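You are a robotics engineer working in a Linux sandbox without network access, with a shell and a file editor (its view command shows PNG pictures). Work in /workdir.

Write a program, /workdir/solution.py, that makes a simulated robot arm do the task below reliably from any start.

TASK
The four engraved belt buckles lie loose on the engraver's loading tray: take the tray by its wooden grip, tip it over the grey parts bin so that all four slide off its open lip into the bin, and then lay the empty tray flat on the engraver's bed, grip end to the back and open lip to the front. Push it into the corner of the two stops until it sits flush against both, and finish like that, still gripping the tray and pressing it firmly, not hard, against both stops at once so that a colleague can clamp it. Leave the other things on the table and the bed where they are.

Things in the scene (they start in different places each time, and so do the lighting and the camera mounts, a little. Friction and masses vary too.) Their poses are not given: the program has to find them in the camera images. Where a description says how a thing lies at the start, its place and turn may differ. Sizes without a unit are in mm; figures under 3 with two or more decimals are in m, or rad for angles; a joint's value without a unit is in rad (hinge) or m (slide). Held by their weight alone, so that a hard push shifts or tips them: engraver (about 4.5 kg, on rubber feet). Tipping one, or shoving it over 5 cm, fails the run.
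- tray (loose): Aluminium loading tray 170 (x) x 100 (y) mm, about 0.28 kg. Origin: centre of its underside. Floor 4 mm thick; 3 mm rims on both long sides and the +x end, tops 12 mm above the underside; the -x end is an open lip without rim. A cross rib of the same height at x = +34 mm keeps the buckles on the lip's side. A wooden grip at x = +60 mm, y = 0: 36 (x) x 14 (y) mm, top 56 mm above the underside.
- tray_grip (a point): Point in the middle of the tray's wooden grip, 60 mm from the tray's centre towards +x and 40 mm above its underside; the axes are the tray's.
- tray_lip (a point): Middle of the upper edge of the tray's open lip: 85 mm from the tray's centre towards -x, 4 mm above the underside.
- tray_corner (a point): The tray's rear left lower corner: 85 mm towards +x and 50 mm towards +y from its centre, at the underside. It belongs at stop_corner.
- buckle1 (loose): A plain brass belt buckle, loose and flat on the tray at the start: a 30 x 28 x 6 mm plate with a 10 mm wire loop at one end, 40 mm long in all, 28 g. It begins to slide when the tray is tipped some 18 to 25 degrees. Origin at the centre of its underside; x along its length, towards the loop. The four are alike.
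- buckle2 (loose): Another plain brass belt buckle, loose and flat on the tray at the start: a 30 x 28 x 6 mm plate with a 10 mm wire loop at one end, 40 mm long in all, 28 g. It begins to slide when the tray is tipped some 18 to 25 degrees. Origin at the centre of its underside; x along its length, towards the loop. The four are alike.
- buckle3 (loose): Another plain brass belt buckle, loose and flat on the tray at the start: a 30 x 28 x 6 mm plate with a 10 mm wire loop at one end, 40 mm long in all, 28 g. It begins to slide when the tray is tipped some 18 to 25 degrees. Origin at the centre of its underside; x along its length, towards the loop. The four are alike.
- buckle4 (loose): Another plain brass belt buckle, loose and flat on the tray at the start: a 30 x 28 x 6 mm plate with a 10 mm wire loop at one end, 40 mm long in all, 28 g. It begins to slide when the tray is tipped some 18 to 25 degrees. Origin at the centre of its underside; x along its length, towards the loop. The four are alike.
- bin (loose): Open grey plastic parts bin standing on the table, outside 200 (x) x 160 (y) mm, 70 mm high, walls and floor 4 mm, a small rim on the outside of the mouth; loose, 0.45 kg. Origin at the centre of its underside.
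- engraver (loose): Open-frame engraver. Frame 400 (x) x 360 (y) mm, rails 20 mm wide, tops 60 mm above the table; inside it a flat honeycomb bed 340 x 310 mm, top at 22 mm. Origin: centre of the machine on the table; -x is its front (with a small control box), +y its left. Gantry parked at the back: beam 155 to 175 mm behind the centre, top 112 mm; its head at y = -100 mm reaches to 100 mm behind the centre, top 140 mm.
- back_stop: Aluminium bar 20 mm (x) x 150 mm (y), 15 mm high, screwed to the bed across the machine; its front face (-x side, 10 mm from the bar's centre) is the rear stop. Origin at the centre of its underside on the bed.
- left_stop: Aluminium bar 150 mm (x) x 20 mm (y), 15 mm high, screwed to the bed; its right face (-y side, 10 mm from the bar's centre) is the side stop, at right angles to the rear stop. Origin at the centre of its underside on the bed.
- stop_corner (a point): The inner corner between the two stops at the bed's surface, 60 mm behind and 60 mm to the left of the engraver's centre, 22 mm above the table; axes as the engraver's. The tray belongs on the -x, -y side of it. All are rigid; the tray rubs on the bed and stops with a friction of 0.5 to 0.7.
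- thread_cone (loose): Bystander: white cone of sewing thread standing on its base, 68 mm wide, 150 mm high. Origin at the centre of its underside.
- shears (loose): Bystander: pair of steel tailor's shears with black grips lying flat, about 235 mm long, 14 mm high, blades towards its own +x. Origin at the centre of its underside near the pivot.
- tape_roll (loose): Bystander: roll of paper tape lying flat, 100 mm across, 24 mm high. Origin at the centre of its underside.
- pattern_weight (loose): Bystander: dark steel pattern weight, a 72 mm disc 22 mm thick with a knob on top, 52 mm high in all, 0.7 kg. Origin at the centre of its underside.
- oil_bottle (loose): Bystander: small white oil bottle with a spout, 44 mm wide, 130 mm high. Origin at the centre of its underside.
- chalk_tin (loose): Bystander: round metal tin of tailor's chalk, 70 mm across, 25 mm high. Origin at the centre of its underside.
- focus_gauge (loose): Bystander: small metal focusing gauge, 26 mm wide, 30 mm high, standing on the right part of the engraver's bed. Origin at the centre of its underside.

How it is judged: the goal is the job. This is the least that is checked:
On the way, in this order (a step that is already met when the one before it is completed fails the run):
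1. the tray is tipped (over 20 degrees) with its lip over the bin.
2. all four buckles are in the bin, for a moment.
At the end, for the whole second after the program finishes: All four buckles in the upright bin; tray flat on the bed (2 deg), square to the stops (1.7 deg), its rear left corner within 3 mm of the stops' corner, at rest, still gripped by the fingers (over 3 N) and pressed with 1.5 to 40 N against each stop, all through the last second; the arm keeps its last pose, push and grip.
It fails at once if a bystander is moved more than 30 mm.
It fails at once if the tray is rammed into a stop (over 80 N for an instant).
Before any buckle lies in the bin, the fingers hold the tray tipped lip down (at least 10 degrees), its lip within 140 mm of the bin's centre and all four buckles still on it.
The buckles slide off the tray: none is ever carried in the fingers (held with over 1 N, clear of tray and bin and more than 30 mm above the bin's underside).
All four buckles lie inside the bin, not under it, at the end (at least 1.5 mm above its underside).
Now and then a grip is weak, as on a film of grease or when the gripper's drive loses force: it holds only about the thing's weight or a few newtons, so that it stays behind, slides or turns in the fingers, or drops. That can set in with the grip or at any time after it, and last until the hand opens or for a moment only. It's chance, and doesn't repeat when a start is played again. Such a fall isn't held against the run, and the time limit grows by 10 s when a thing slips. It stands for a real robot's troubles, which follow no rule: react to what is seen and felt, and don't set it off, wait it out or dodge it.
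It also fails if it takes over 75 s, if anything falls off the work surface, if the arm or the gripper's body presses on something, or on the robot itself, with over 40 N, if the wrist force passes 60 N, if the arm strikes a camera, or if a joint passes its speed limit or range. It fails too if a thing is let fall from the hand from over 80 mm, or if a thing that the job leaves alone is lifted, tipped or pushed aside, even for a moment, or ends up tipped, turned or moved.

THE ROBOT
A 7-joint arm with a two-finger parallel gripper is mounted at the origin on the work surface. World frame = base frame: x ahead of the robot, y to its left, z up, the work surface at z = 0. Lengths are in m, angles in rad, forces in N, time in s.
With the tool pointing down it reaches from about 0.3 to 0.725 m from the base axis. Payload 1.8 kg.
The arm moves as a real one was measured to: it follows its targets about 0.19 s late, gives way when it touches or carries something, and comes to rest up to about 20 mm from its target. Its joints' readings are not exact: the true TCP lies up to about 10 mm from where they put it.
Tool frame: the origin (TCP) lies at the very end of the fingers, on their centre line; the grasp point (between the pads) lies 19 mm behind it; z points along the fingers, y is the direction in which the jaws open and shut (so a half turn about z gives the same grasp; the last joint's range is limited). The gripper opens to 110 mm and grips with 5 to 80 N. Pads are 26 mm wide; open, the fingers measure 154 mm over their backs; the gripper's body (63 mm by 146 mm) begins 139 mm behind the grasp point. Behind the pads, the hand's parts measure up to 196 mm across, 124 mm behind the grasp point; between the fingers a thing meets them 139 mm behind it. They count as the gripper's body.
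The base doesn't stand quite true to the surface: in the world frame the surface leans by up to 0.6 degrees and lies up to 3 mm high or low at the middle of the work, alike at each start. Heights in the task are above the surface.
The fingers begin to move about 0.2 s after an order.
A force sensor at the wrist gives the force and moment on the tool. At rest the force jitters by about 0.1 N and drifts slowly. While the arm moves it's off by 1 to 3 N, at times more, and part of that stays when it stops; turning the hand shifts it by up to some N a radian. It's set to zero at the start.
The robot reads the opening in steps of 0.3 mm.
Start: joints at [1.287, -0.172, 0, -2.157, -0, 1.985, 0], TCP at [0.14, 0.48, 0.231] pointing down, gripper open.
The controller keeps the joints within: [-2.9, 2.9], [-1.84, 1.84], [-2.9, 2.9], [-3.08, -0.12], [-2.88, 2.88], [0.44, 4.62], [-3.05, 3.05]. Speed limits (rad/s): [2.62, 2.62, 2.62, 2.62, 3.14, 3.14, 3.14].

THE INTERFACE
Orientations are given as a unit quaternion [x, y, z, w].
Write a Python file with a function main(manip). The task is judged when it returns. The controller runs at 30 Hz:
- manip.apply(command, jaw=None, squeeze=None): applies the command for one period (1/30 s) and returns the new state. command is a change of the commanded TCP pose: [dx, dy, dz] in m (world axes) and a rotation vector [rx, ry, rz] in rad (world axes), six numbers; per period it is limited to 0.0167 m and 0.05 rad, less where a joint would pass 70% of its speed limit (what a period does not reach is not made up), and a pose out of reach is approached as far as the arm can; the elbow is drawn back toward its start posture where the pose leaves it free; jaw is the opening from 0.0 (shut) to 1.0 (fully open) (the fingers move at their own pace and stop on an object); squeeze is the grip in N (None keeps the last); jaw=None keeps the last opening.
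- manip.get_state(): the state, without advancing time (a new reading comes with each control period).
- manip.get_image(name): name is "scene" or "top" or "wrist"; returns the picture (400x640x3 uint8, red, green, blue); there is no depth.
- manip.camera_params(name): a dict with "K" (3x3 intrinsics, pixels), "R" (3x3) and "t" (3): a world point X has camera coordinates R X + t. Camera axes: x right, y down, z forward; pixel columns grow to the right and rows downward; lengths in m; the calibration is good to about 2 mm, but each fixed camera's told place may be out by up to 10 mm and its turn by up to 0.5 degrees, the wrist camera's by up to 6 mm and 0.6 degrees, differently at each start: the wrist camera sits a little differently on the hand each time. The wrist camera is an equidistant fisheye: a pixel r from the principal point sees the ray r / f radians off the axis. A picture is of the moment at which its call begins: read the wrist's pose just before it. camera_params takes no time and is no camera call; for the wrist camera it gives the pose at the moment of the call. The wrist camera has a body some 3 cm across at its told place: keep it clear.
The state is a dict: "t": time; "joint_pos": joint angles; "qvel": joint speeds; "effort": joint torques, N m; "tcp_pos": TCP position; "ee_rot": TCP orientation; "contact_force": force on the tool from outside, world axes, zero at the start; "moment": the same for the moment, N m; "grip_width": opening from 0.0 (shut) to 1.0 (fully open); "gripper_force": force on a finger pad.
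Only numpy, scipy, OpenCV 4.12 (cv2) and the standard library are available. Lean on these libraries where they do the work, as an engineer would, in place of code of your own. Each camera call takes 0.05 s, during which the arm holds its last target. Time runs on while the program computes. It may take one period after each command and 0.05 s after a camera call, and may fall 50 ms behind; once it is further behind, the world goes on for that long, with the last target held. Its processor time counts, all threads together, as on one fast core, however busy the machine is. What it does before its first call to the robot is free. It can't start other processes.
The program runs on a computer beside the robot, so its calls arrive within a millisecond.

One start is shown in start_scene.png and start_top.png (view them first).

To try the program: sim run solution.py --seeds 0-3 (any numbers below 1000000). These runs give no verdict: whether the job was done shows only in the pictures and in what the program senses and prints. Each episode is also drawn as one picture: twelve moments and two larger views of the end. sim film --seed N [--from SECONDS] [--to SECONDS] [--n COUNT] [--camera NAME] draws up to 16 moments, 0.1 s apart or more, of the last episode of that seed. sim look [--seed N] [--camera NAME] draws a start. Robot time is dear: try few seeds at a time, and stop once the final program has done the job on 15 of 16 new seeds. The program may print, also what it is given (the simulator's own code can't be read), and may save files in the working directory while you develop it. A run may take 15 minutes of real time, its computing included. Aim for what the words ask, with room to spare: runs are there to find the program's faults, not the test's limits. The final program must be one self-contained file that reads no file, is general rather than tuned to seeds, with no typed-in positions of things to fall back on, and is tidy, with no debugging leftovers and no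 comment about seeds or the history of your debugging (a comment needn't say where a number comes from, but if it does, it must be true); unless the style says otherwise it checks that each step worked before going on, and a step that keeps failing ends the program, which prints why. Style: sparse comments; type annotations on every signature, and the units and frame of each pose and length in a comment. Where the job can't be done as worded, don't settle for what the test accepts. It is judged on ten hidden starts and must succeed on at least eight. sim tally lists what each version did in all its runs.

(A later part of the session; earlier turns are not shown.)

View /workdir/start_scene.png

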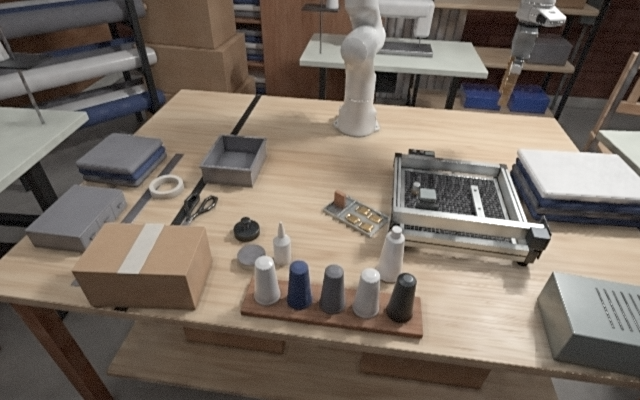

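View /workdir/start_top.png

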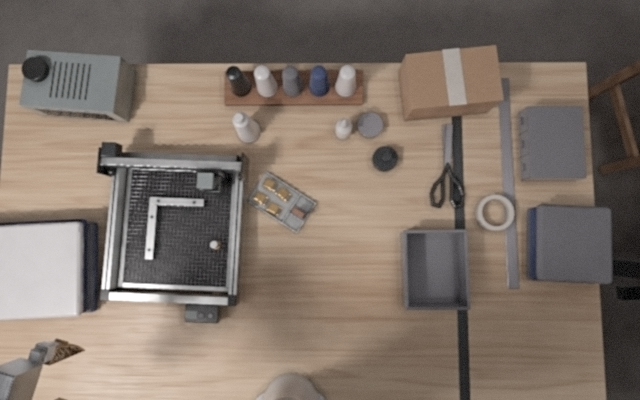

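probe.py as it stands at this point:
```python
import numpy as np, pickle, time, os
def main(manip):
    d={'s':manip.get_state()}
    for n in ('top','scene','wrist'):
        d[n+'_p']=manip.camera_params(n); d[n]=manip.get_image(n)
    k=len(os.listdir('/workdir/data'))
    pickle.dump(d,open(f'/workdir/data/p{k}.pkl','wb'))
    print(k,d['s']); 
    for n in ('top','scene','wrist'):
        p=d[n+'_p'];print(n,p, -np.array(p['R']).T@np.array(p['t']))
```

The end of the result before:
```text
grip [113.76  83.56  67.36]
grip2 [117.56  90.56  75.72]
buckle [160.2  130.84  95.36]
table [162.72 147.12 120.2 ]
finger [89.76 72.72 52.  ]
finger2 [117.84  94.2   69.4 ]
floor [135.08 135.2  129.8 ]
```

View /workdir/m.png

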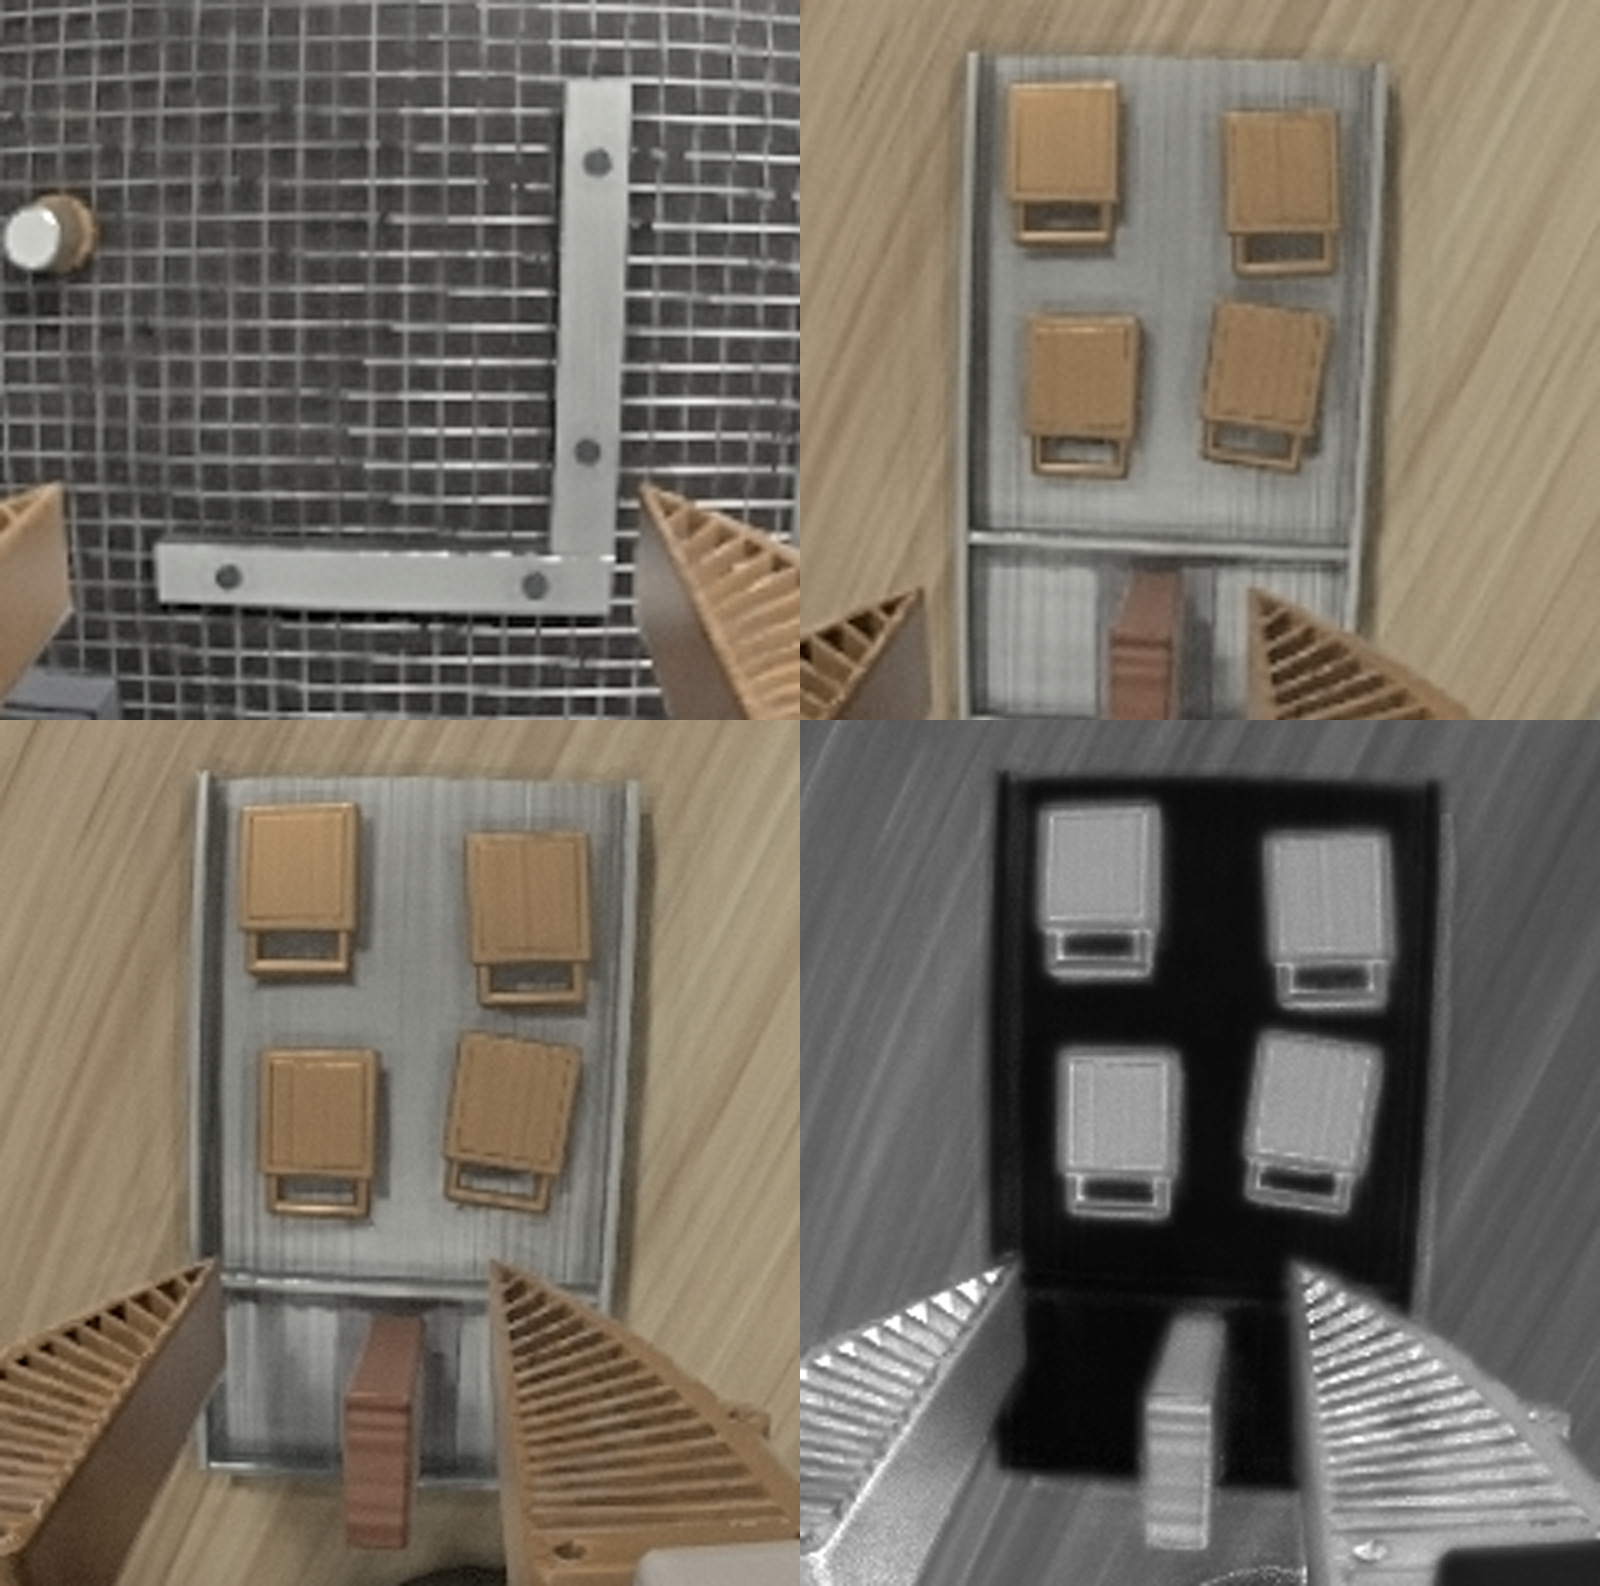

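```bash
cd /workdir; cat > solution.py <<'E'
"""Tip the buckles off the loading tray into the bin, then press the tray into the engraver's stops.

Lengths are in m, angles in rad, forces in N, times in s. A pose is a 4x4 matrix and a Pose6 is
[x, y, z, yaw, pitch, roll]; both are in the world frame unless a comment names another. The hand
frame is the tool frame turned half about its y axis, so that it has the axes of the gripped tray
(the wrist camera is then on the lip's side). The corner frame is that of stop_corner.
"""
from __future__ import annotations

from collections import deque
from typing import Any, Callable, Sequence

import cv2
import numpy as np
from scipy import ndimage, sparse
from scipy.sparse.csgraph import dijkstra
from scipy.spatial.transform import Rotation

Array = np.ndarray
Pose = np.ndarray
Pose6 = np.ndarray
inv = np.linalg.inv
rad = np.radians

DT = 1 / 30
LAG = 6                              # periods by which the arm trails its target
JAW_SPAN = 0.110                     # m, full opening
JAW_READY = 0.052                    # m, opening around the grip
SQUEEZE = 70.0                       # N
WRIST_GAP = 0.19                     # rad, hand yaw kept off the azimuth (last joint's range)
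REACH = (0.31, 0.74)                 # m, TCP from the base axis

TRAY_HALF = (0.085, 0.050)           # m, tray frame
GRASP_AT = (0.060, 0.0, 0.018)       # m, TCP in the tray frame
BIN_HALF = (0.103, 0.083)            # m, bin frame, over the rim
BIN_TOP = 0.070                      # m above the table
FRAME_HALF = (0.200, 0.180)          # m, engraver frame
RAIL_TOP = 0.060                     # m above the table
CORNER_AT = (0.060, 0.060, 0.022)    # m, stop_corner in the engraver frame

TRAVEL_Z = 0.200                     # m, empty TCP above the table: clears the tallest bystander
CARRY_Z = 0.025                      # m, carried tray above the table
CLEAR = 0.022                        # m, tray above the bin's rim or the engraver's rail
PRESS = (12.0, 12.0, 9.0)            # N, final push on rear stop, side stop and bed


class Failure(Exception):
    """The job cannot go on."""


class Retry(Exception):
    """A step went wrong; the tray is to be put down and taken afresh."""


# ---------------------------------------------------------------- geometry

def pose(x: float = 0, y: float = 0, z: float = 0, yaw: float = 0, pitch: float = 0,
         roll: float = 0) -> Pose:
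    return poses(np.array([[x, y, z, yaw, pitch, roll]], float))[0]


def poses(p: Array) -> Array:
    """Rows of Pose6 to a stack of poses."""
    out = np.tile(np.eye(4), (len(p), 1, 1))
    out[:, :3, :3] = Rotation.from_euler("ZYX", p[:, 3:]).as_matrix()
    out[:, :3, 3] = p[:, :3]
    return out


def pose6(t: Pose) -> Pose6:
    return np.r_[t[:3, 3], Rotation.from_matrix(t[:3, :3]).as_euler("ZYX")]


def place(t: Pose, points: Any) -> Array:
    """Points (m) in the frame t to the frame that t is given in."""
    return np.asarray(points, float) @ t[:3, :3].T + t[:3, 3]


def twist(a: Pose, b: Pose) -> Array:
    """Shift (m) and rotation vector (rad), world axes, from a to b."""
    return np.r_[b[:3, 3] - a[:3, 3], Rotation.from_matrix(b[:3, :3] @ a[:3, :3].T).as_rotvec()]


def box(xs: Sequence[float], ys: Sequence[float], zs: Sequence[float]) -> Array:
    return np.array([(x, y, z) for x in xs for y in ys for z in zs])


def unwind(hand: Pose) -> Pose6:
    """The hand pose with its yaw unwrapped into, and limited to, the last joint's range."""
    p = pose6(hand)
    azimuth = np.arctan2(p[1], p[0])
    p[3] = azimuth + np.clip((p[3] - azimuth) % (2 * np.pi), WRIST_GAP, 2 * np.pi - WRIST_GAP)
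    return p


# ---------------------------------------------------------------- vision

WARM, LIGHT, RED = range(3)          # image channels: wood and brass, brightness, the grip's brown
CONTRAST = (0.04, 0.25, 0.03)        # half-saturating step in each channel


class Model:
    """Edges of a thing (m, own frame), each a step up in one channel along its normal."""

    def __init__(self, edges: list[tuple], spacing: float) -> None:
        rows = []
        for start, end, normal, channel, weight, signed in edges:
            n = max(2, round(np.linalg.norm(np.subtract(end, start)) / spacing))
            for point in np.linspace(start, end, 2 * n + 1)[1::2]:
                rows.append([*point, *normal, 0, channel, weight, signed])
        table = np.array(rows, np.float32)
        self.points, self.normals = table[:, :3], table[:, 3:6]
        self.channel = table[:, 6].astype(int)
        self.weight, self.signed = table[:, 7], table[:, 8] > 0


def outline(x0: float, x1: float, y0: float, y1: float, z: float, channel: int, sign: int,
            weight: float = 1.0) -> list[tuple]:
    """Edges of a level rectangle (m, own frame); sign is +1 where the channel is higher outside."""
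    return [((x0, y0, z), (x1, y0, z), (0, -sign), channel, weight, True),
            ((x0, y1, z), (x1, y1, z), (0, sign), channel, weight, True),
            ((x1, y0, z), (x1, y1, z), (sign, 0), channel, weight, True),
            ((x0, y0, z), (x0, y1, z), (-sign, 0), channel, weight, True)]


def tray_model() -> Model:
    x, y = TRAY_HALF
    lip = ((-x, -0.047, 0.004), (-x, 0.047, 0.004), (-1, 0))
    edges = outline(-x, x, -y, y, 0.012, WARM, 1)[:3]
    edges += [(*lip, WARM, 1.5, True), (*lip, LIGHT, 1.0, False)]
    for s in (-1, 1):
        edges += [((-x, s * y, 0.012), (x, s * y, 0.012), (0, -s), LIGHT, 0.5, True),
                  ((-x, s * 0.047, 0.012), (x, s * 0.047, 0.012), (0, s), LIGHT, 0.5, True),
                  ((0.034 + s * 0.0015, -0.047, 0.012), (0.034 + s * 0.0015, 0.047, 0.012),
                   (-s, 0), LIGHT, 0.5, True)]
    return Model(edges + outline(0.042, 0.078, -0.007, 0.007, 0.056, RED, -1)[:3], 0.012)


TRAY = tray_model()
BIN = Model(outline(-BIN_HALF[0], BIN_HALF[0], -BIN_HALF[1], BIN_HALF[1], BIN_TOP, WARM, 1), 0.012)
STOPS = Model(outline(-0.150, 0.020, 0.0, 0.020, 0.015, LIGHT, -1)[1:]      # corner frame
              + outline(-0.150, 0.0, 0.0, 0.020, 0.015, LIGHT, -1)[:1]
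              + outline(0.0, 0.020, -0.130, 0.0, 0.015, LIGHT, -1)[::2]
              + outline(0.0, 0.020, -0.130, 0.0, 0.015, LIGHT, -1)[3:], 0.006)


class View:
    """One picture with its calibration."""

    def __init__(self, image: Array, camera: dict, fisheye: bool) -> None:
        self.k, self.r, self.t = (np.asarray(camera[key], np.float32) for key in "KRt")
        self.fisheye = fisheye
        red, green, blue = cv2.split(image.astype(np.float32))
        total = red + green + blue + 30
        self.channels = [(red - blue) / total, np.log(total), (red - 2 * green + blue) / total]
        self.visible = np.ones(total.shape, np.float32)
        self.rng = np.random.default_rng(0)

    def pixels(self, points: Array) -> Array:
        """Pixel columns and rows of world points (m)."""
        c = points.astype(np.float32) @ self.r.T + self.t
        if self.fisheye:
            r = np.hypot(c[..., 0], c[..., 1]) + 1e-9
            scale = np.arctan2(r, c[..., 2]) / r
        else:
            scale = 1 / c[..., 2]
        return c[..., :2] * scale[..., None] * self.k[[0, 1], [0, 1]] + self.k[:2, 2]

    def hide(self, points: Array, margin: int) -> None:
        """Mark what lies behind the convex body with these world corners (m) as unseen."""
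        hull = cv2.convexHull(self.pixels(points).round().astype(np.int32))
        cv2.fillConvexPoly(self.visible, hull, 0)
        cv2.polylines(self.visible, [hull], True, 0, 2 * margin + 1)

    def plan(self, image: Array, frame: Pose, xs: Array, ys: Array) -> Array:
        """The image resampled on the xy plane of a frame; columns at xs, rows at ys (m)."""
        x, y = np.meshgrid(xs, ys)
        uv = self.pixels(place(frame, np.stack([x, y, 0 * x], -1)))
        return cv2.remap(image, uv, None, cv2.INTER_LINEAR)

    def scorer(self, model: Model, near: Pose, reach: float) -> Callable[[Array], Array]:
        """Rates a stack of poses by the steps found within reach (m) of the model's edges."""
        distance = np.linalg.norm(self.r @ near[:3, 3] + self.t)
        blur = max(0.6, 0.55 * reach * self.k[0, 0] / distance)
        groups = [(c, np.flatnonzero(model.channel == c)) for c in np.unique(model.channel)]
        images = {c: cv2.GaussianBlur(self.channels[c], (0, 0), blur) for c, _ in groups}
        probes = np.r_[model.points + reach * model.normals, model.points - reach * model.normals]
        n = len(model.points)

        def score(stack: Array) -> Array:
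            stack = stack.astype(np.float32)
            uv = self.pixels(probes @ stack[:, :3, :3].transpose(0, 2, 1) + stack[:, None, :3, 3])
            seen = cv2.remap(self.visible, uv, None, cv2.INTER_NEAREST)
            weight = seen[:, :n] * seen[:, n:] * model.weight
            step = np.empty_like(weight)
            for c, i in groups:
                high, low = (cv2.remap(images[c], np.ascontiguousarray(uv[:, j]), None,
                                       cv2.INTER_LINEAR) for j in (i, i + n))
                step[:, i] = (high - low) / CONTRAST[c]
            step = np.where(model.signed, step, np.abs(step)) / (1 + np.abs(step))
            return (step * weight).sum(1) / (0.7 * weight.sum(1) + 0.3 * model.weight.sum())

        return score

    def fit(self, model: Model, guess: Pose, spread: Sequence[float],
            reaches: Sequence[float] = (0.006, 0.003, 0.0015), count: int = 200,
            pivot: Sequence[float] = (0, 0, 0)) -> tuple[Pose, float]:
        """Cross-entropy search, coarse to fine, for the model's pose; also returns its score.

        spread is the guess's uncertainty as a Pose6 about the pivot (m), in the guess's frame.
        """
        spread = np.asarray(spread, float)
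        before, after = guess @ pose(*pivot), inv(pose(*pivot))
        mean, cov = np.zeros(6), np.eye(6)
        for reach in reaches:
            score = self.scorer(model, guess, reach)
            for _ in range(6):
                tries = self.rng.multivariate_normal(mean, cov, count, method="cholesky")
                rating = score(before @ poses(tries * spread) @ after) - 0.001 * (tries ** 2).sum(1)
                best = tries[np.argsort(rating)[-count // 8:]]
                mean, cov = best.mean(0), 0.7 * np.cov(best.T) + 0.3 * cov
            cov = 2 * cov + 1e-3 * np.eye(6)
        found = before @ pose(*mean * spread) @ after
        return found, float(score(found[None])[0])


def match_shape(top: View, wood: Array, z: float, cell: float, rects: list[tuple],
                yaws: Array) -> tuple[Pose, float]:
    """Best pose on the table, and its mean square error, of a pattern seen at height z (m).

    wood is the picture as 0 (grey) to 1 (wood or brass); each rect is a centre x, y and half
    sizes (m, the pattern's frame), the value expected there and its weight.
    """
    xs, ys = np.arange(-0.05, 0.95, cell), np.arange(-0.70, 0.80, cell)
    flat = top.plan(wood, pose(z=z), xs, ys)
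    half = int(np.hypot(*rects[0][2:4]) / cell) + 1
    gx, gy = np.meshgrid(*[cell * np.arange(-half, half + 1)] * 2)
    results = []
    for yaw in yaws:
        x, y = gx * np.cos(yaw) + gy * np.sin(yaw), gy * np.cos(yaw) - gx * np.sin(yaw)
        pattern, mask = np.zeros((2, *x.shape), np.float32)
        for cx, cy, hx, hy, value, weight in rects:
            inside = (np.abs(x - cx) <= hx) & (np.abs(y - cy) <= hy)
            pattern[inside], mask[inside] = value, weight
        error, _, at, _ = cv2.minMaxLoc(cv2.matchTemplate(flat, pattern, cv2.TM_SQDIFF, mask=mask))
        results.append((error / (mask ** 2).sum(), xs[at[0] + half], ys[at[1] + half], yaw))
    error, x, y, yaw = min(results)
    return pose(x, y, 0, yaw), error


def brass_area(view: View, frame: Pose, xs: Sequence[float], ys: Sequence[float],
               threshold: float) -> float:
    """Brass seen in a rectangle (m) on the frame's xy plane, in buckles' areas."""
    cell = 0.001
    warm = view.plan(view.channels[WARM] * view.visible, frame,
                     np.arange(*xs, cell), np.arange(*ys, cell))
    return float((cv2.blur(warm, (3, 3)) > threshold).sum() * cell ** 2 / 0.001)


class Layout:
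    """Poses of tray, bin, engraver and stops from the top camera, and the free table between."""

    CELL = 0.005                                                       # m
    XS, YS = np.arange(0.0, 0.95, CELL), np.arange(-0.60, 0.60, CELL)  # m, world

    def __init__(self, top: View) -> None:
        warm = cv2.GaussianBlur(top.channels[WARM], (0, 0), 0.9)
        table = top.plan(warm, pose(), self.XS, self.YS)
        wood = np.clip(warm / np.median(table[table > 0.04]), 0, 1).astype(np.float32)
        buckles = [(x, y, 0.016, 0.014, 1, 1) for x in (-0.055, 0.0) for y in (-0.023, 0.023)]
        tray, tray_error = match_shape(
            top, wood, 0.008, 0.007,
            [(0, 0, 0.097, 0.062, 1, 1), (0, 0, *TRAY_HALF, 0, 1), (0.062, 0, 0.018, 0.007, 1, 1),
             *buckles], rad(np.arange(0, 360, 10)))
        bin_, bin_error = match_shape(
            top, wood, BIN_TOP, 0.010, [(0, 0, 0.125, 0.105, 1, 1), (0, 0, *BIN_HALF, 0, 1)],
            rad(np.arange(-90, 90, 10)))
        frame, frame_error = match_shape(
            top, wood, RAIL_TOP, 0.010, [(0, 0, 0.225, 0.205, 1, 1), (0, 0, *FRAME_HALF, 0, 0.5)],
            rad(np.arange(-32, 33, 4)))
        for name, error in (("tray", tray_error), ("bin", bin_error), ("engraver", frame_error)):
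            if error > 0.25:
                raise Failure(f"the top camera does not show the {name}")
        spread, reaches = (0.008, 0.008, 0, 0.07, 0, 0), (0.008, 0.004)
        self.tray, _ = top.fit(TRAY, tray, spread, reaches, 100)
        self.bin, _ = top.fit(BIN, bin_, spread, reaches, 100)
        self.corner, score = top.fit(STOPS, frame @ pose(*CORNER_AT), spread, reaches)
        if score < 0.25:
            raise Failure("the top camera does not show the stops")

        blocked = (top.plan(wood, pose(), self.XS, self.YS) < 0.68).astype(np.uint8)
        own = place(self.tray, box((-0.095, 0.095), (-0.060, 0.060), (0,)))
        cv2.fillConvexPoly(blocked, cv2.convexHull(self.cells(own)), 0)
        blocked = cv2.morphologyEx(blocked, cv2.MORPH_OPEN, np.ones((3, 3), np.uint8))
        self.room = self.CELL * (ndimage.distance_transform_edt(1 - blocked)
                                 - ndimage.distance_transform_edt(blocked))
        self.offset = np.zeros(3)    # m, from the top camera's world frame to the arm's

    @property
    def engraver(self) -> Pose:
        return self.corner @ inv(pose(*CORNER_AT))

    def cells(self, points: Array) -> Array:
        index = np.round((points[..., :2] - (self.XS[0], self.YS[0])) / self.CELL)
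        return np.clip(index, 0, (len(self.XS) - 1, len(self.YS) - 1)).astype(np.int32)

    def register(self, tray: Pose) -> None:
        """Shift the layout so that the tray lies where the wrist camera saw it."""
        self.offset = tray[:3, 3] - self.tray[:3, 3]
        shift = pose(*self.offset)
        self.tray, self.bin, self.corner = tray, shift @ self.bin, shift @ self.corner

    def clearance(self, x: Array, y: Array, yaw: Array) -> Array:
        """Gap (m) between the nearest thing and a tray with its centre at x, y (m, world)."""
        gap = np.inf
        for u in np.linspace(-TRAY_HALF[0], TRAY_HALF[0], 6):
            for v in np.linspace(-TRAY_HALF[1], TRAY_HALF[1], 4):
                at = self.cells(np.stack([x + u * np.cos(yaw) - v * np.sin(yaw) - self.offset[0],
                                          y + u * np.sin(yaw) + v * np.cos(yaw) - self.offset[1]], -1))
                gap = np.minimum(gap, self.room[at[..., 1], at[..., 0]])
        return gap

    def route(self, start: Pose6, goal: Pose6) -> Array:
        """Rows of level hand Pose6 that take the tray from start to goal between the things."""
        cell, arm = 0.015, GRASP_AT[0]
        a, b = (p[:2] - arm * np.array([np.cos(p[3]), np.sin(p[3])]) for p in (start, goal))
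        xs, ys = (np.arange(lo, hi, cell)
                  for lo, hi in zip(np.minimum(a, b) - 0.15, np.maximum(a, b) + 0.15))
        yaws = np.linspace(start[3], goal[3], 2 + int(abs(goal[3] - start[3]) / rad(10)))
        x, y, yaw = np.meshgrid(xs, ys, yaws, indexing="ij")
        hx, hy = x + arm * np.cos(yaw), y + arm * np.sin(yaw)
        gap = self.clearance(x, y, yaw)
        radius, wrist = np.hypot(hx, hy), np.abs(yaw - np.arctan2(hy, hx) - np.pi)
        cost = (1 + 30 * (np.maximum(0.045 - gap, 0) / 0.045) ** 2 + 100 * (gap < 0.008)
                + 2000 * np.abs(radius - np.clip(radius, *REACH))
                + 500 * np.maximum(wrist - np.pi + WRIST_GAP, 0))

        node = np.arange(cost.size).reshape(cost.shape)
        turn = 0.16 * abs(yaws[1] - yaws[0]) + 1e-4
        links = []
        for move in np.ndindex(3, 3, 2):
            move = np.subtract(move, (1, 1, 0))
            source = tuple(slice(max(0, -m), n - max(0, m)) for m, n in zip(move, cost.shape))
            target = tuple(slice(max(0, m), n - max(0, -m)) for m, n in zip(move, cost.shape))
            length = np.linalg.norm(move * (cell, cell, turn))
            links.append((length * cost[target].ravel(), node[source].ravel(), node[target].ravel()))
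        weight, sources, targets = map(np.concatenate, zip(*links))
        first, last = (node[np.abs(xs - c[0]).argmin(), np.abs(ys - c[1]).argmin(), k]
                       for c, k in ((a, 0), (b, -1)))
        graph = sparse.csr_matrix((weight, (sources, targets)), (cost.size, cost.size))
        _, before = dijkstra(graph, indices=first, return_predecessors=True)
        path = [last]
        while path[-1] != first:
            path.append(before[path[-1]])
        rows = np.tile(goal, (len(path) + 1, 1))
        rows[:-1, [0, 1, 3]] = np.c_[hx.ravel(), hy.ravel(), yaw.ravel()][path[::-1]]
        return rows[1:]


# ---------------------------------------------------------------- arm

class Arm:
    """Follows hand paths, integrating out the soft arm's sag, and watches force and grip."""

    FLIP = np.diag([-1.0, 1.0, -1.0])

    def __init__(self, manip: Any) -> None:
        self.manip = manip
        self.state = manip.get_state()
        self.tare = np.zeros(6)              # N and N m, world axes
        self.held_width: float | None = None  # m, opening while the tray is held
        self.rebase()

    @property
    def hand(self) -> Pose:
        t = pose(*self.state["tcp_pos"])
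        t[:3, :3] = Rotation.from_quat(self.state["ee_rot"]).as_matrix() @ self.FLIP
        return t

    @property
    def width(self) -> float:
        return self.state["grip_width"] * JAW_SPAN

    @property
    def wrench(self) -> Array:
        return np.r_[self.state["contact_force"], self.state["moment"]] - self.tare

    def rebase(self) -> None:
        """Take the present pose as the one to hold."""
        self.aim = unwind(self.hand)
        self.past = deque([pose(*self.aim)] * LAG, LAG)

    def tick(self, aim: Pose6 | None = None, free: Array | None = None, push: Array | None = None,
             jaw: float | None = None) -> Array:
        """One period towards aim; returns the tracking error as a twist.

        free is a 6x6 projection on the directions that are not held but moved by the twist push;
        jaw is the opening (m).
        """
        self.aim = self.aim if aim is None else aim
        target = pose(*self.aim)
        error = twist(self.hand, self.past[0])
        if free is not None:
            error -= free @ error
        slack, most = np.repeat([0.0005, 0.002], 3), np.repeat([0.02, 0.06], 3)
        trim = 2.5 * DT * np.clip(error - np.clip(error, -slack, slack), -most, most)
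        command = twist(self.past[-1], target) + trim + (0 if push is None else push)
        self.past.append(target)
        self.state = self.manip.apply(command, None if jaw is None else jaw / JAW_SPAN, SQUEEZE)
        if self.held_width is not None and (abs(self.width - self.held_width) > 0.0015
                                            or self.state["gripper_force"] < 0.5 * SQUEEZE):
            raise Retry("the grip gave way")
        return error

    def wait(self, seconds: float) -> None:
        for _ in range(round(seconds / DT)):
            self.tick()

    def settle(self, tolerance: float) -> None:
        """Wait, at most 1.2 s, until the hand is within tolerance (m) of its aim."""
        for n in range(LAG + 30):
            error = self.tick()
            if n >= LAG and np.linalg.norm(error * np.repeat([1, 0.15], 3)) < tolerance:
                return

    def follow(self, points: Any, speed: float, limit: float = 20.0, turn: float = 1.3) -> bool:
        """Move through rows of hand Pose6 at speed (m/s) and turn (rad/s), rounding the corners.

        Stops and returns False where the wrist force passes limit (N).
        """
        points = np.vstack([self.aim, points])
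        steps = np.diff(points, axis=0)
        spans = np.maximum(np.linalg.norm(steps[:, :3], axis=1) / speed,
                           np.linalg.norm(steps[:, 3:], axis=1) / turn)
        times = np.r_[0, np.cumsum(spans + 1e-6)]
        window = np.hanning(15)
        clock = np.arange(-len(window) + 1, times[-1] / DT + len(window)) * DT
        track = np.column_stack([np.convolve(np.interp(clock, times, column), window / window.sum(),
                                             "valid") for column in points.T])
        pressed = 0
        for aim in track[1:]:
            self.tick(aim)
            pressed = pressed + 1 if np.linalg.norm(self.wrench[:3]) > limit else 0
            if pressed > 1:
                self.relax()
                return False
        return True

    def move(self, points: Any, speed: float, turn: float = 1.3) -> None:
        if not self.follow(points, speed, turn=turn):
            raise Retry("the hand ran into something")

    def relax(self) -> None:
        """Give way to whatever the hand is pressing on."""
        for _ in range(45):
            force = self.wrench[:3]
            if np.linalg.norm(force) < 4.0:
                break
            self.tick(free=np.diag([1.0, 1, 1, 0, 0, 0]),
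                      push=np.r_[np.clip(0.008 * force, -0.08, 0.08) * DT, 0, 0, 0])
        self.rebase()

    def zero(self) -> None:
        """Tare the wrist sensor while the hand is at rest."""
        readings = []
        for _ in range(5):
            self.tick()
            readings.append(self.wrench)
        self.tare = self.tare + np.mean(readings, axis=0)

    def grip(self) -> None:
        for jaw in np.linspace(self.width, 0.008, 14):
            self.tick(jaw=jaw)
        self.tick(jaw=0.0)
        self.wait(0.4)
        if not 0.007 < self.width < 0.017 or self.state["gripper_force"] < 0.5 * SQUEEZE:
            raise Retry("the fingers did not take a firm hold of the grip")
        self.held_width = self.width

    def release(self) -> None:
        self.held_width = None
        self.tick(jaw=JAW_READY)
        self.wait(0.4)

    def look(self, name: str) -> View:
        self.state = self.manip.get_state()
        camera = self.manip.camera_params(name)
        view = View(self.manip.get_image(name), camera, name == "wrist")
        if view.fisheye:
            inner = self.width / 2
            for side in (-1, 1):     # fingers, then the gripper's body (m, hand frame)
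                finger = np.r_[box((-0.010, 0.012), (inner, inner + 0.002), (0,)),
                               box((-0.020, 0.020), (inner, inner + 0.042), (0.110,))]
                view.hide(place(self.hand, finger * (1, side, 1)), 7)
            body = box((-0.032, 0.032), np.linspace(-0.073, 0.073, 5), (0.158,))
            view.hide(place(self.hand, body), 10)
        return view


# ---------------------------------------------------------------- the job

class Job:
    def __init__(self, manip: Any) -> None:
        self.arm = Arm(manip)
        self.layout = Layout(self.arm.look("top"))
        self.tray = self.layout.tray             # last known pose of the tray
        self.held = inv(pose(*GRASP_AT))         # the tray in the hand frame
        self.seen = self.held                    # the same as check_hold measures it
        self.registered = False
        self.loaded = True

    @property
    def table(self) -> float:
        """Height (m) of the table in the arm's world frame."""
        return self.layout.offset[2]

    def hand_for(self, tray: Pose) -> Pose6:
        return unwind(tray @ inv(self.held))

    def run(self) -> None:
        for _ in range(5):
            try:
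                self.pick()
                if self.loaded:
                    self.pour()
                self.deliver()
                self.seat()
                return
            except Retry as trouble:
                print(f"{self.arm.state['t']:.1f} s: {trouble}")
                self.recover()
        raise Failure("the tray could not be handled in five tries")

    def travel(self, goal: Pose6) -> None:
        """Take the empty hand to goal, over everything on the table unless it is close by."""
        here = self.arm.aim
        if np.linalg.norm(goal[:2] - here[:2]) < 0.06:
            self.arm.move(goal, 0.25)
            return
        way = np.linspace(here, goal, 12)
        radius = np.linspace(np.hypot(*here[:2]), np.hypot(*goal[:2]), 12)
        azimuth = np.linspace(np.arctan2(here[1], here[0]), np.arctan2(goal[1], goal[0]), 12)
        way[:, 0], way[:, 1] = radius * np.cos(azimuth), radius * np.sin(azimuth)
        way[:, 2] = np.linspace(max(here[2], TRAVEL_Z), max(goal[2], TRAVEL_Z), 12)
        self.arm.move([*way, goal], 0.35)

    def pick(self) -> None:
        arm = self.arm
        arm.tick(jaw=JAW_READY)
        for height, spread in ((0.080, (0.012, 0.012, 0.006, 0.06, 0, 0)),
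                               (0.050, (0.003, 0.003, 0.003, 0.02, 0, 0))):   # m above the grasp
            self.travel(unwind(self.tray @ pose(*GRASP_AT) @ pose(z=height)))
            arm.settle(0.005)
            self.tray, score = arm.look("wrist").fit(TRAY, self.tray, spread)
            print('pick fit', pose6(self.tray).round(4), round(score, 3))  #DEV
            if score < 0.2:
                raise Retry("the wrist camera does not show the tray where it was expected")
        if not self.registered:
            self.layout.register(self.tray)
            self.registered = True
        arm.zero()
        if not arm.follow(unwind(self.tray @ pose(*GRASP_AT)), 0.08, limit=7.0):
            raise Retry("the fingers landed on something")
        arm.settle(0.002)
        arm.grip()

        view = arm.look("wrist")
        turn = pose6(inv(self.tray) @ arm.hand)[3]
        self.tray, _ = view.fit(TRAY, self.tray @ pose(GRASP_AT[0], yaw=turn) @ pose(-GRASP_AT[0]),
                                (0.003, 0.004, 0, 0.02, 0, 0), pivot=GRASP_AT)
        self.held = inv(arm.hand) @ self.tray
        self.seen = self.measure_hold(view, self.held)
        print('held', pose6(self.held).round(4), pose6(self.seen).round(4), arm.width)  #DEV
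        arm.move(arm.aim + (0, 0, CARRY_Z, 0, 0, 0), 0.10)
        arm.settle(0.005)
        self.check_hold()

    def measure_hold(self, view: View, guess: Pose) -> Pose:
        """The tray in the hand frame, free to have slid and swung between the pads."""
        tray, score = view.fit(TRAY, self.arm.hand @ guess, (0.004, 0.001, 0.005, 0.005, 0.05, 0),
                               count=100, pivot=(0.060, 0, 0.035))
        print('   hold', round(self.arm.state['t'], 1), pose6(inv(self.seen) @ inv(self.arm.hand) @ tray).round(4), round(score, 3))  #DEV
        return inv(self.arm.hand) @ tray

    def check_hold(self) -> View:
        view = self.arm.look("wrist")
        ends = box((-TRAY_HALF[0], 0), (0,), (0,))
        moved = place(self.measure_hold(view, self.seen), ends) - place(self.seen, ends)
        if np.linalg.norm(moved, axis=1).max() > 0.009:
            raise Retry("the tray has moved in the fingers")
        return view

    def buckles_on_tray(self, view: View) -> float:
        return brass_area(view, self.arm.hand @ self.held @ pose(z=0.008),
                          (-0.079, 0.028), (-0.044, 0.044), 0.09)

    def carry(self, goal: Pose6) -> View:
        """Take the tray low across the table, round the things on it, to the hand pose goal."""
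        self.arm.move(self.layout.route(self.arm.aim, goal), 0.22)
        self.arm.settle(0.008)
        return self.check_hold()

    def pour(self) -> None:
        arm, bin_ = self.arm, self.layout.bin
        side = np.sign(bin_[:3, 1] @ (self.layout.engraver[:3, 3] - bin_[:3, 3]))
        wall = bin_ @ pose(yaw=side * np.pi / 2) @ pose(BIN_HALF[1])

        def lip_at(inside: float, height: float, tilt: float) -> Pose6:
            """Hand for the lip inside the bin's near wall and above the table (m), tilted down."""
            return self.hand_for(wall @ pose(-inside, 0, height, 0, -tilt) @ pose(TRAY_HALF[0]))

        def tipped(tilt: float) -> Pose6:
            return lip_at(0.065, max(0.050, BIN_TOP + CLEAR - 0.065 * np.tan(tilt)), tilt)

        over = BIN_TOP + CLEAR
        way = [lip_at(-0.030, CARRY_Z, 0), lip_at(-0.025, over, 0), lip_at(0.050, over, 0),
               tipped(rad(15))]
        on_tray = self.buckles_on_tray(self.carry(way[0]))
        print('on tray', on_tray)  #DEV
        arm.move(way[1:], 0.18, turn=0.7)
        for tilt in rad([36, 44, 52]):
            arm.move([tipped(t) for t in np.linspace(-arm.aim[4], tilt, 4)[1:]], 0.15, turn=0.45)
            arm.wait(0.6)
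            print('left', self.buckles_on_tray(arm.look("wrist")), arm.wrench.round(2))  #DEV
            if self.buckles_on_tray(arm.look("wrist")) < 0.25:
                break
        else:
            raise Retry("a buckle stays on the tray")
        self.loaded = False
        arm.move([tipped(rad(25)), *way[:0:-1], lip_at(-0.040, over, 0), lip_at(-0.045, CARRY_Z, 0)],
                 0.20, turn=0.8)

    def deliver(self) -> None:
        """Bring the empty tray to hang over the bed, short of the stops."""
        arm, layout = self.arm, self.layout
        options = []
        for x in np.arange(-0.16, -0.02, 0.02):      # m, engraver frame
            hand = self.hand_for(layout.engraver @ pose(x, -FRAME_HALF[1] - 0.100, CARRY_Z, -0.3))
            tray = pose6(pose(*hand) @ self.held)
            gap = layout.clearance(tray[0], tray[1], tray[3])
            options.append((np.hypot(*hand[:2]) > REACH[0] + 0.02, min(gap, 0.025), x, hand))
        beside = max(options, key=lambda option: option[:3])[3]
        self.carry(beside)
        above = self.hand_for(self.goal(0.020, RAIL_TOP + CLEAR - CORNER_AT[2]))
        arm.move([np.r_[beside[:2], above[2] + 0.005, beside[3:]], above], 0.22)

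    def goal(self, short: float, height: float) -> Pose:
        """Tray pose short (m) of both stops and at a height (m) above the bed."""
        return self.layout.corner @ pose(-TRAY_HALF[0] - short, -TRAY_HALF[1] - short, height)

    def press(self, forces: Sequence[float | None], square: bool = False) -> None:
        """Push on rear stop, side stop and bed with these forces (N) until the hand stands still.

        None holds the position along that axis. With square the yaw gives way until the side
        stop bears on the middle of the tray's edge.
        """
        arm = self.arm
        axes = self.layout.corner[:3, :3] * (1, 1, -1)
        active = np.array([f is not None for f in forces])
        wanted = np.array([f or 0.0 for f in forces])
        free = np.zeros((6, 6))
        free[:3, :3], free[5, 5] = (axes * active) @ axes.T, square
        trail = deque(maxlen=8)
        for _ in range(round(6 / DT)):
            felt = -axes.T @ arm.wrench[:3]
            lack = (wanted - felt) * active
            moment = arm.wrench[5] - 0.045 * max(felt[1], 0)
            turn = np.clip(0.10 * moment, -0.04, 0.04) * square
            arm.tick(free=free, push=DT * np.r_[axes @ np.clip(0.007 * lack, -0.035, 0.035), 0, 0, turn])
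            beyond = axes.T @ (place(arm.hand @ self.held, (*TRAY_HALF, 0)) - self.layout.corner[:3, 3])
            if (beyond * active > (0.008, 0.008, 0.014)).any():
                raise Retry("the hand goes on where the tray should have stopped")
            trail.append(beyond)
            if (len(trail) == trail.maxlen and np.ptp(trail, axis=0).max() < 0.0005
                    and np.abs(lack).max() < 1.5 and abs(turn) < 0.015):
                print('press', round(arm.state['t'], 1), forces, felt.round(1), (beyond * 1e3).round(1), arm.wrench[3:].round(2), np.degrees(pose6(inv(self.layout.corner) @ arm.hand @ self.held)[3:]).round(2))  #DEV
                aim = arm.aim + np.r_[free[:3, :3] @ (arm.hand[:3, 3] - arm.aim[:3]), 0, 0, 0]
                aim[3] = unwind(arm.hand)[3] if square else aim[3]
                arm.aim, arm.past = aim, deque([pose(*aim)] * LAG, LAG)
                return
        raise Retry("the push does not come to rest")

    def find_stops(self, view: View, spread: Sequence[float]) -> Pose:
        view.hide(place(self.arm.hand @ self.held, box((-0.085, 0.085), (-0.05, 0.05), (0.012,))), 2)
        view.channels[LIGHT] = cv2.morphologyEx(view.channels[LIGHT], cv2.MORPH_OPEN, np.ones((5, 5)))
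        corner, score = view.fit(STOPS, self.layout.corner, spread, pivot=(-0.06, 0, 0))
        print('stops', pose6(inv(self.layout.corner) @ corner).round(4), round(score, 3))  #DEV
        if score < 0.25:
            raise Retry("the wrist camera does not show the stops")
        return corner

    def seat(self) -> None:
        arm = self.arm
        arm.move(self.hand_for(self.goal(0.020, 0.032)), 0.15)
        arm.settle(0.004)
        self.layout.corner = self.find_stops(self.check_hold(), (0.008, 0.008, 0.003, 0.02, 0, 0))
        arm.move(self.hand_for(self.goal(0.010, 0.012)), 0.10)
        arm.settle(0.002)
        arm.zero()
        self.press((None, None, 4.5))
        self.press((None, 9.0, 4.5), square=True)
        self.press((PRESS[0], 5.0, 4.5))
        self.press((*PRESS[:2], 4.5))
        self.press(PRESS)
        view = self.check_hold()
        print('end', pose6(inv(self.find_stops(view, (0.003, 0.003, 0.002, 0.01, 0, 0))) @ arm.hand @ self.held).round(4))  #DEV

    def recover(self) -> None:
        raise Failure("todo")


def main(manip: Any) -> None:
    try:
        Job(manip).run()
        print("done: buckles in the bin, tray pressed against both stops")
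    except Failure as failure:
        print(f"stopped: {failure}")
E
cat > t5.py <<'E'
from solution import *;import pickle,time
np.set_printoptions(suppress=True,linewidth=200,precision=4)
def draw(v,im,model,T,S=1,col=(0,0,255)):
    for u in v.pixels(place(T,model.points)): cv2.circle(im,tuple(((u+.5)*S-.5).round().astype(int).tolist()),1 if S>1 else 0,col,-1)
if __name__=='__main__':
  o=[]
  for k in range(12):
    d=pickle.load(open(f'data/p{k}.pkl','rb'));t0=time.process_time()
    v=View(d['top'],d['top_p'],False);l=Layout(v);t1=time.process_time()
    a=unwind(l.tray@pose(*GRASP_AT));g=unwind(l.bin@pose(yaw=np.pi/2)@pose(.083+.03+.145))
    r=l.route(a,g);t2=time.process_time()
    gap=l.clearance(r[:,0]-.06*np.cos(r[:,3]),r[:,1]-.06*np.sin(r[:,3]),r[:,3])
    print(k,pose6(l.tray)[[0,1,3]],pose6(l.bin)[[0,1,3]],pose6(l.engraver)[[0,1,3]],round(t1-t0,2),round(t2-t1,2),gap.min().round(3),len(r))
    im=cv2.resize(d['top'][...,::-1],None,fx=2,fy=2)
    yy,xx=np.nonzero((l.room<0)&(l.room>-.008))
    for u in v.pixels(np.c_[l.XS[xx],l.YS[yy],0*xx]): cv2.circle(im,tuple((u*2).astype(int).tolist()),1,(255,0,0),-1)
    for p in r[::3]: cv2.polylines(im,[(2*v.pixels(place(pose(*p)@inv(pose(*GRASP_AT)),[[.085,.05,0],[-.085,.05,0],[-.085,-.05,0],[.085,-.05,0]]))).astype('i4')],True,(0,160,0))
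    draw(v,im,TRAY,l.tray,2);draw(v,im,BIN,l.bin,2);draw(v,im,STOPS,l.corner,2)
    o.append(im[160:700,240:940])
  cv2.imwrite('m.png',np.vstack([np.hstack(o[i:i+3]) for i in (0,3,6,9)]))
E
OMP_NUM_THREADS=1 python3 t5.py
```

View /workdir/m.png

```text
0 [ 0.5287 -0.1054 -1.151 ] [ 0.4079 -0.3557  0.0233] [ 0.4274  0.3177 -0.009 ] 1.09 0.12 0.03 24
1 [ 0.6155 -0.1033 -2.7843] [ 0.323  -0.2961 -0.0321] [ 0.5685  0.2761 -0.01  ] 1.08 0.04 0.03 21
2 [0.5556 0.0066 0.2989] [ 0.3061 -0.3364 -0.1309] [ 0.4743  0.312  -0.0749] 0.91 0.02 0.035 16
3 [ 0.4732 -0.0055  0.9855] [ 0.3439 -0.3498 -0.1158] [0.4542 0.3072 0.016 ] 0.77 0.01 0.036 11
4 [ 0.5066 -0.0922  0.0308] [ 0.3703 -0.3628 -0.0255] [ 0.5129  0.2833 -0.1089] 0.84 0.01 0.02 12
5 [ 0.5921 -0.0224  2.3219] [ 0.322  -0.3942  0.0061] [0.4975 0.3096 0.0184] 0.85 0.02 0.045 19
6 [ 0.5125 -0.1208 -0.1084] [ 0.4077 -0.297   0.0836] [0.5503 0.2566 0.0088] 0.98 0.02 0.035 11
7 [ 0.6492 -0.0914 -2.1147] [ 0.4199 -0.3252 -0.0654] [ 0.505   0.295  -0.0575] 1.1 0.05 0.035 18
8 [ 0.5395 -0.0817 -2.2978] [ 0.409  -0.3229 -0.0864] [0.4676 0.3307 0.0646] 1.13 0.03 0.036 17
9 [ 0.5786 -0.0964 -0.3729] [ 0.3583 -0.3353 -0.0792] [ 0.5061  0.2663 -0.0804] 0.82 0.05 0.04 27
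10 [ 0.5616 -0.0658  1.5945] [ 0.4028 -0.2884 -0.0654] [ 0.441   0.2698 -0.0582] 0.94 0.0 0.035 12
11 [ 0.6007 -0.0863  0.1983] [ 0.3778 -0.3843 -0.0753] [ 0.5599  0.2799 -0.075 ] 1.2 0.03 0.04 15
```

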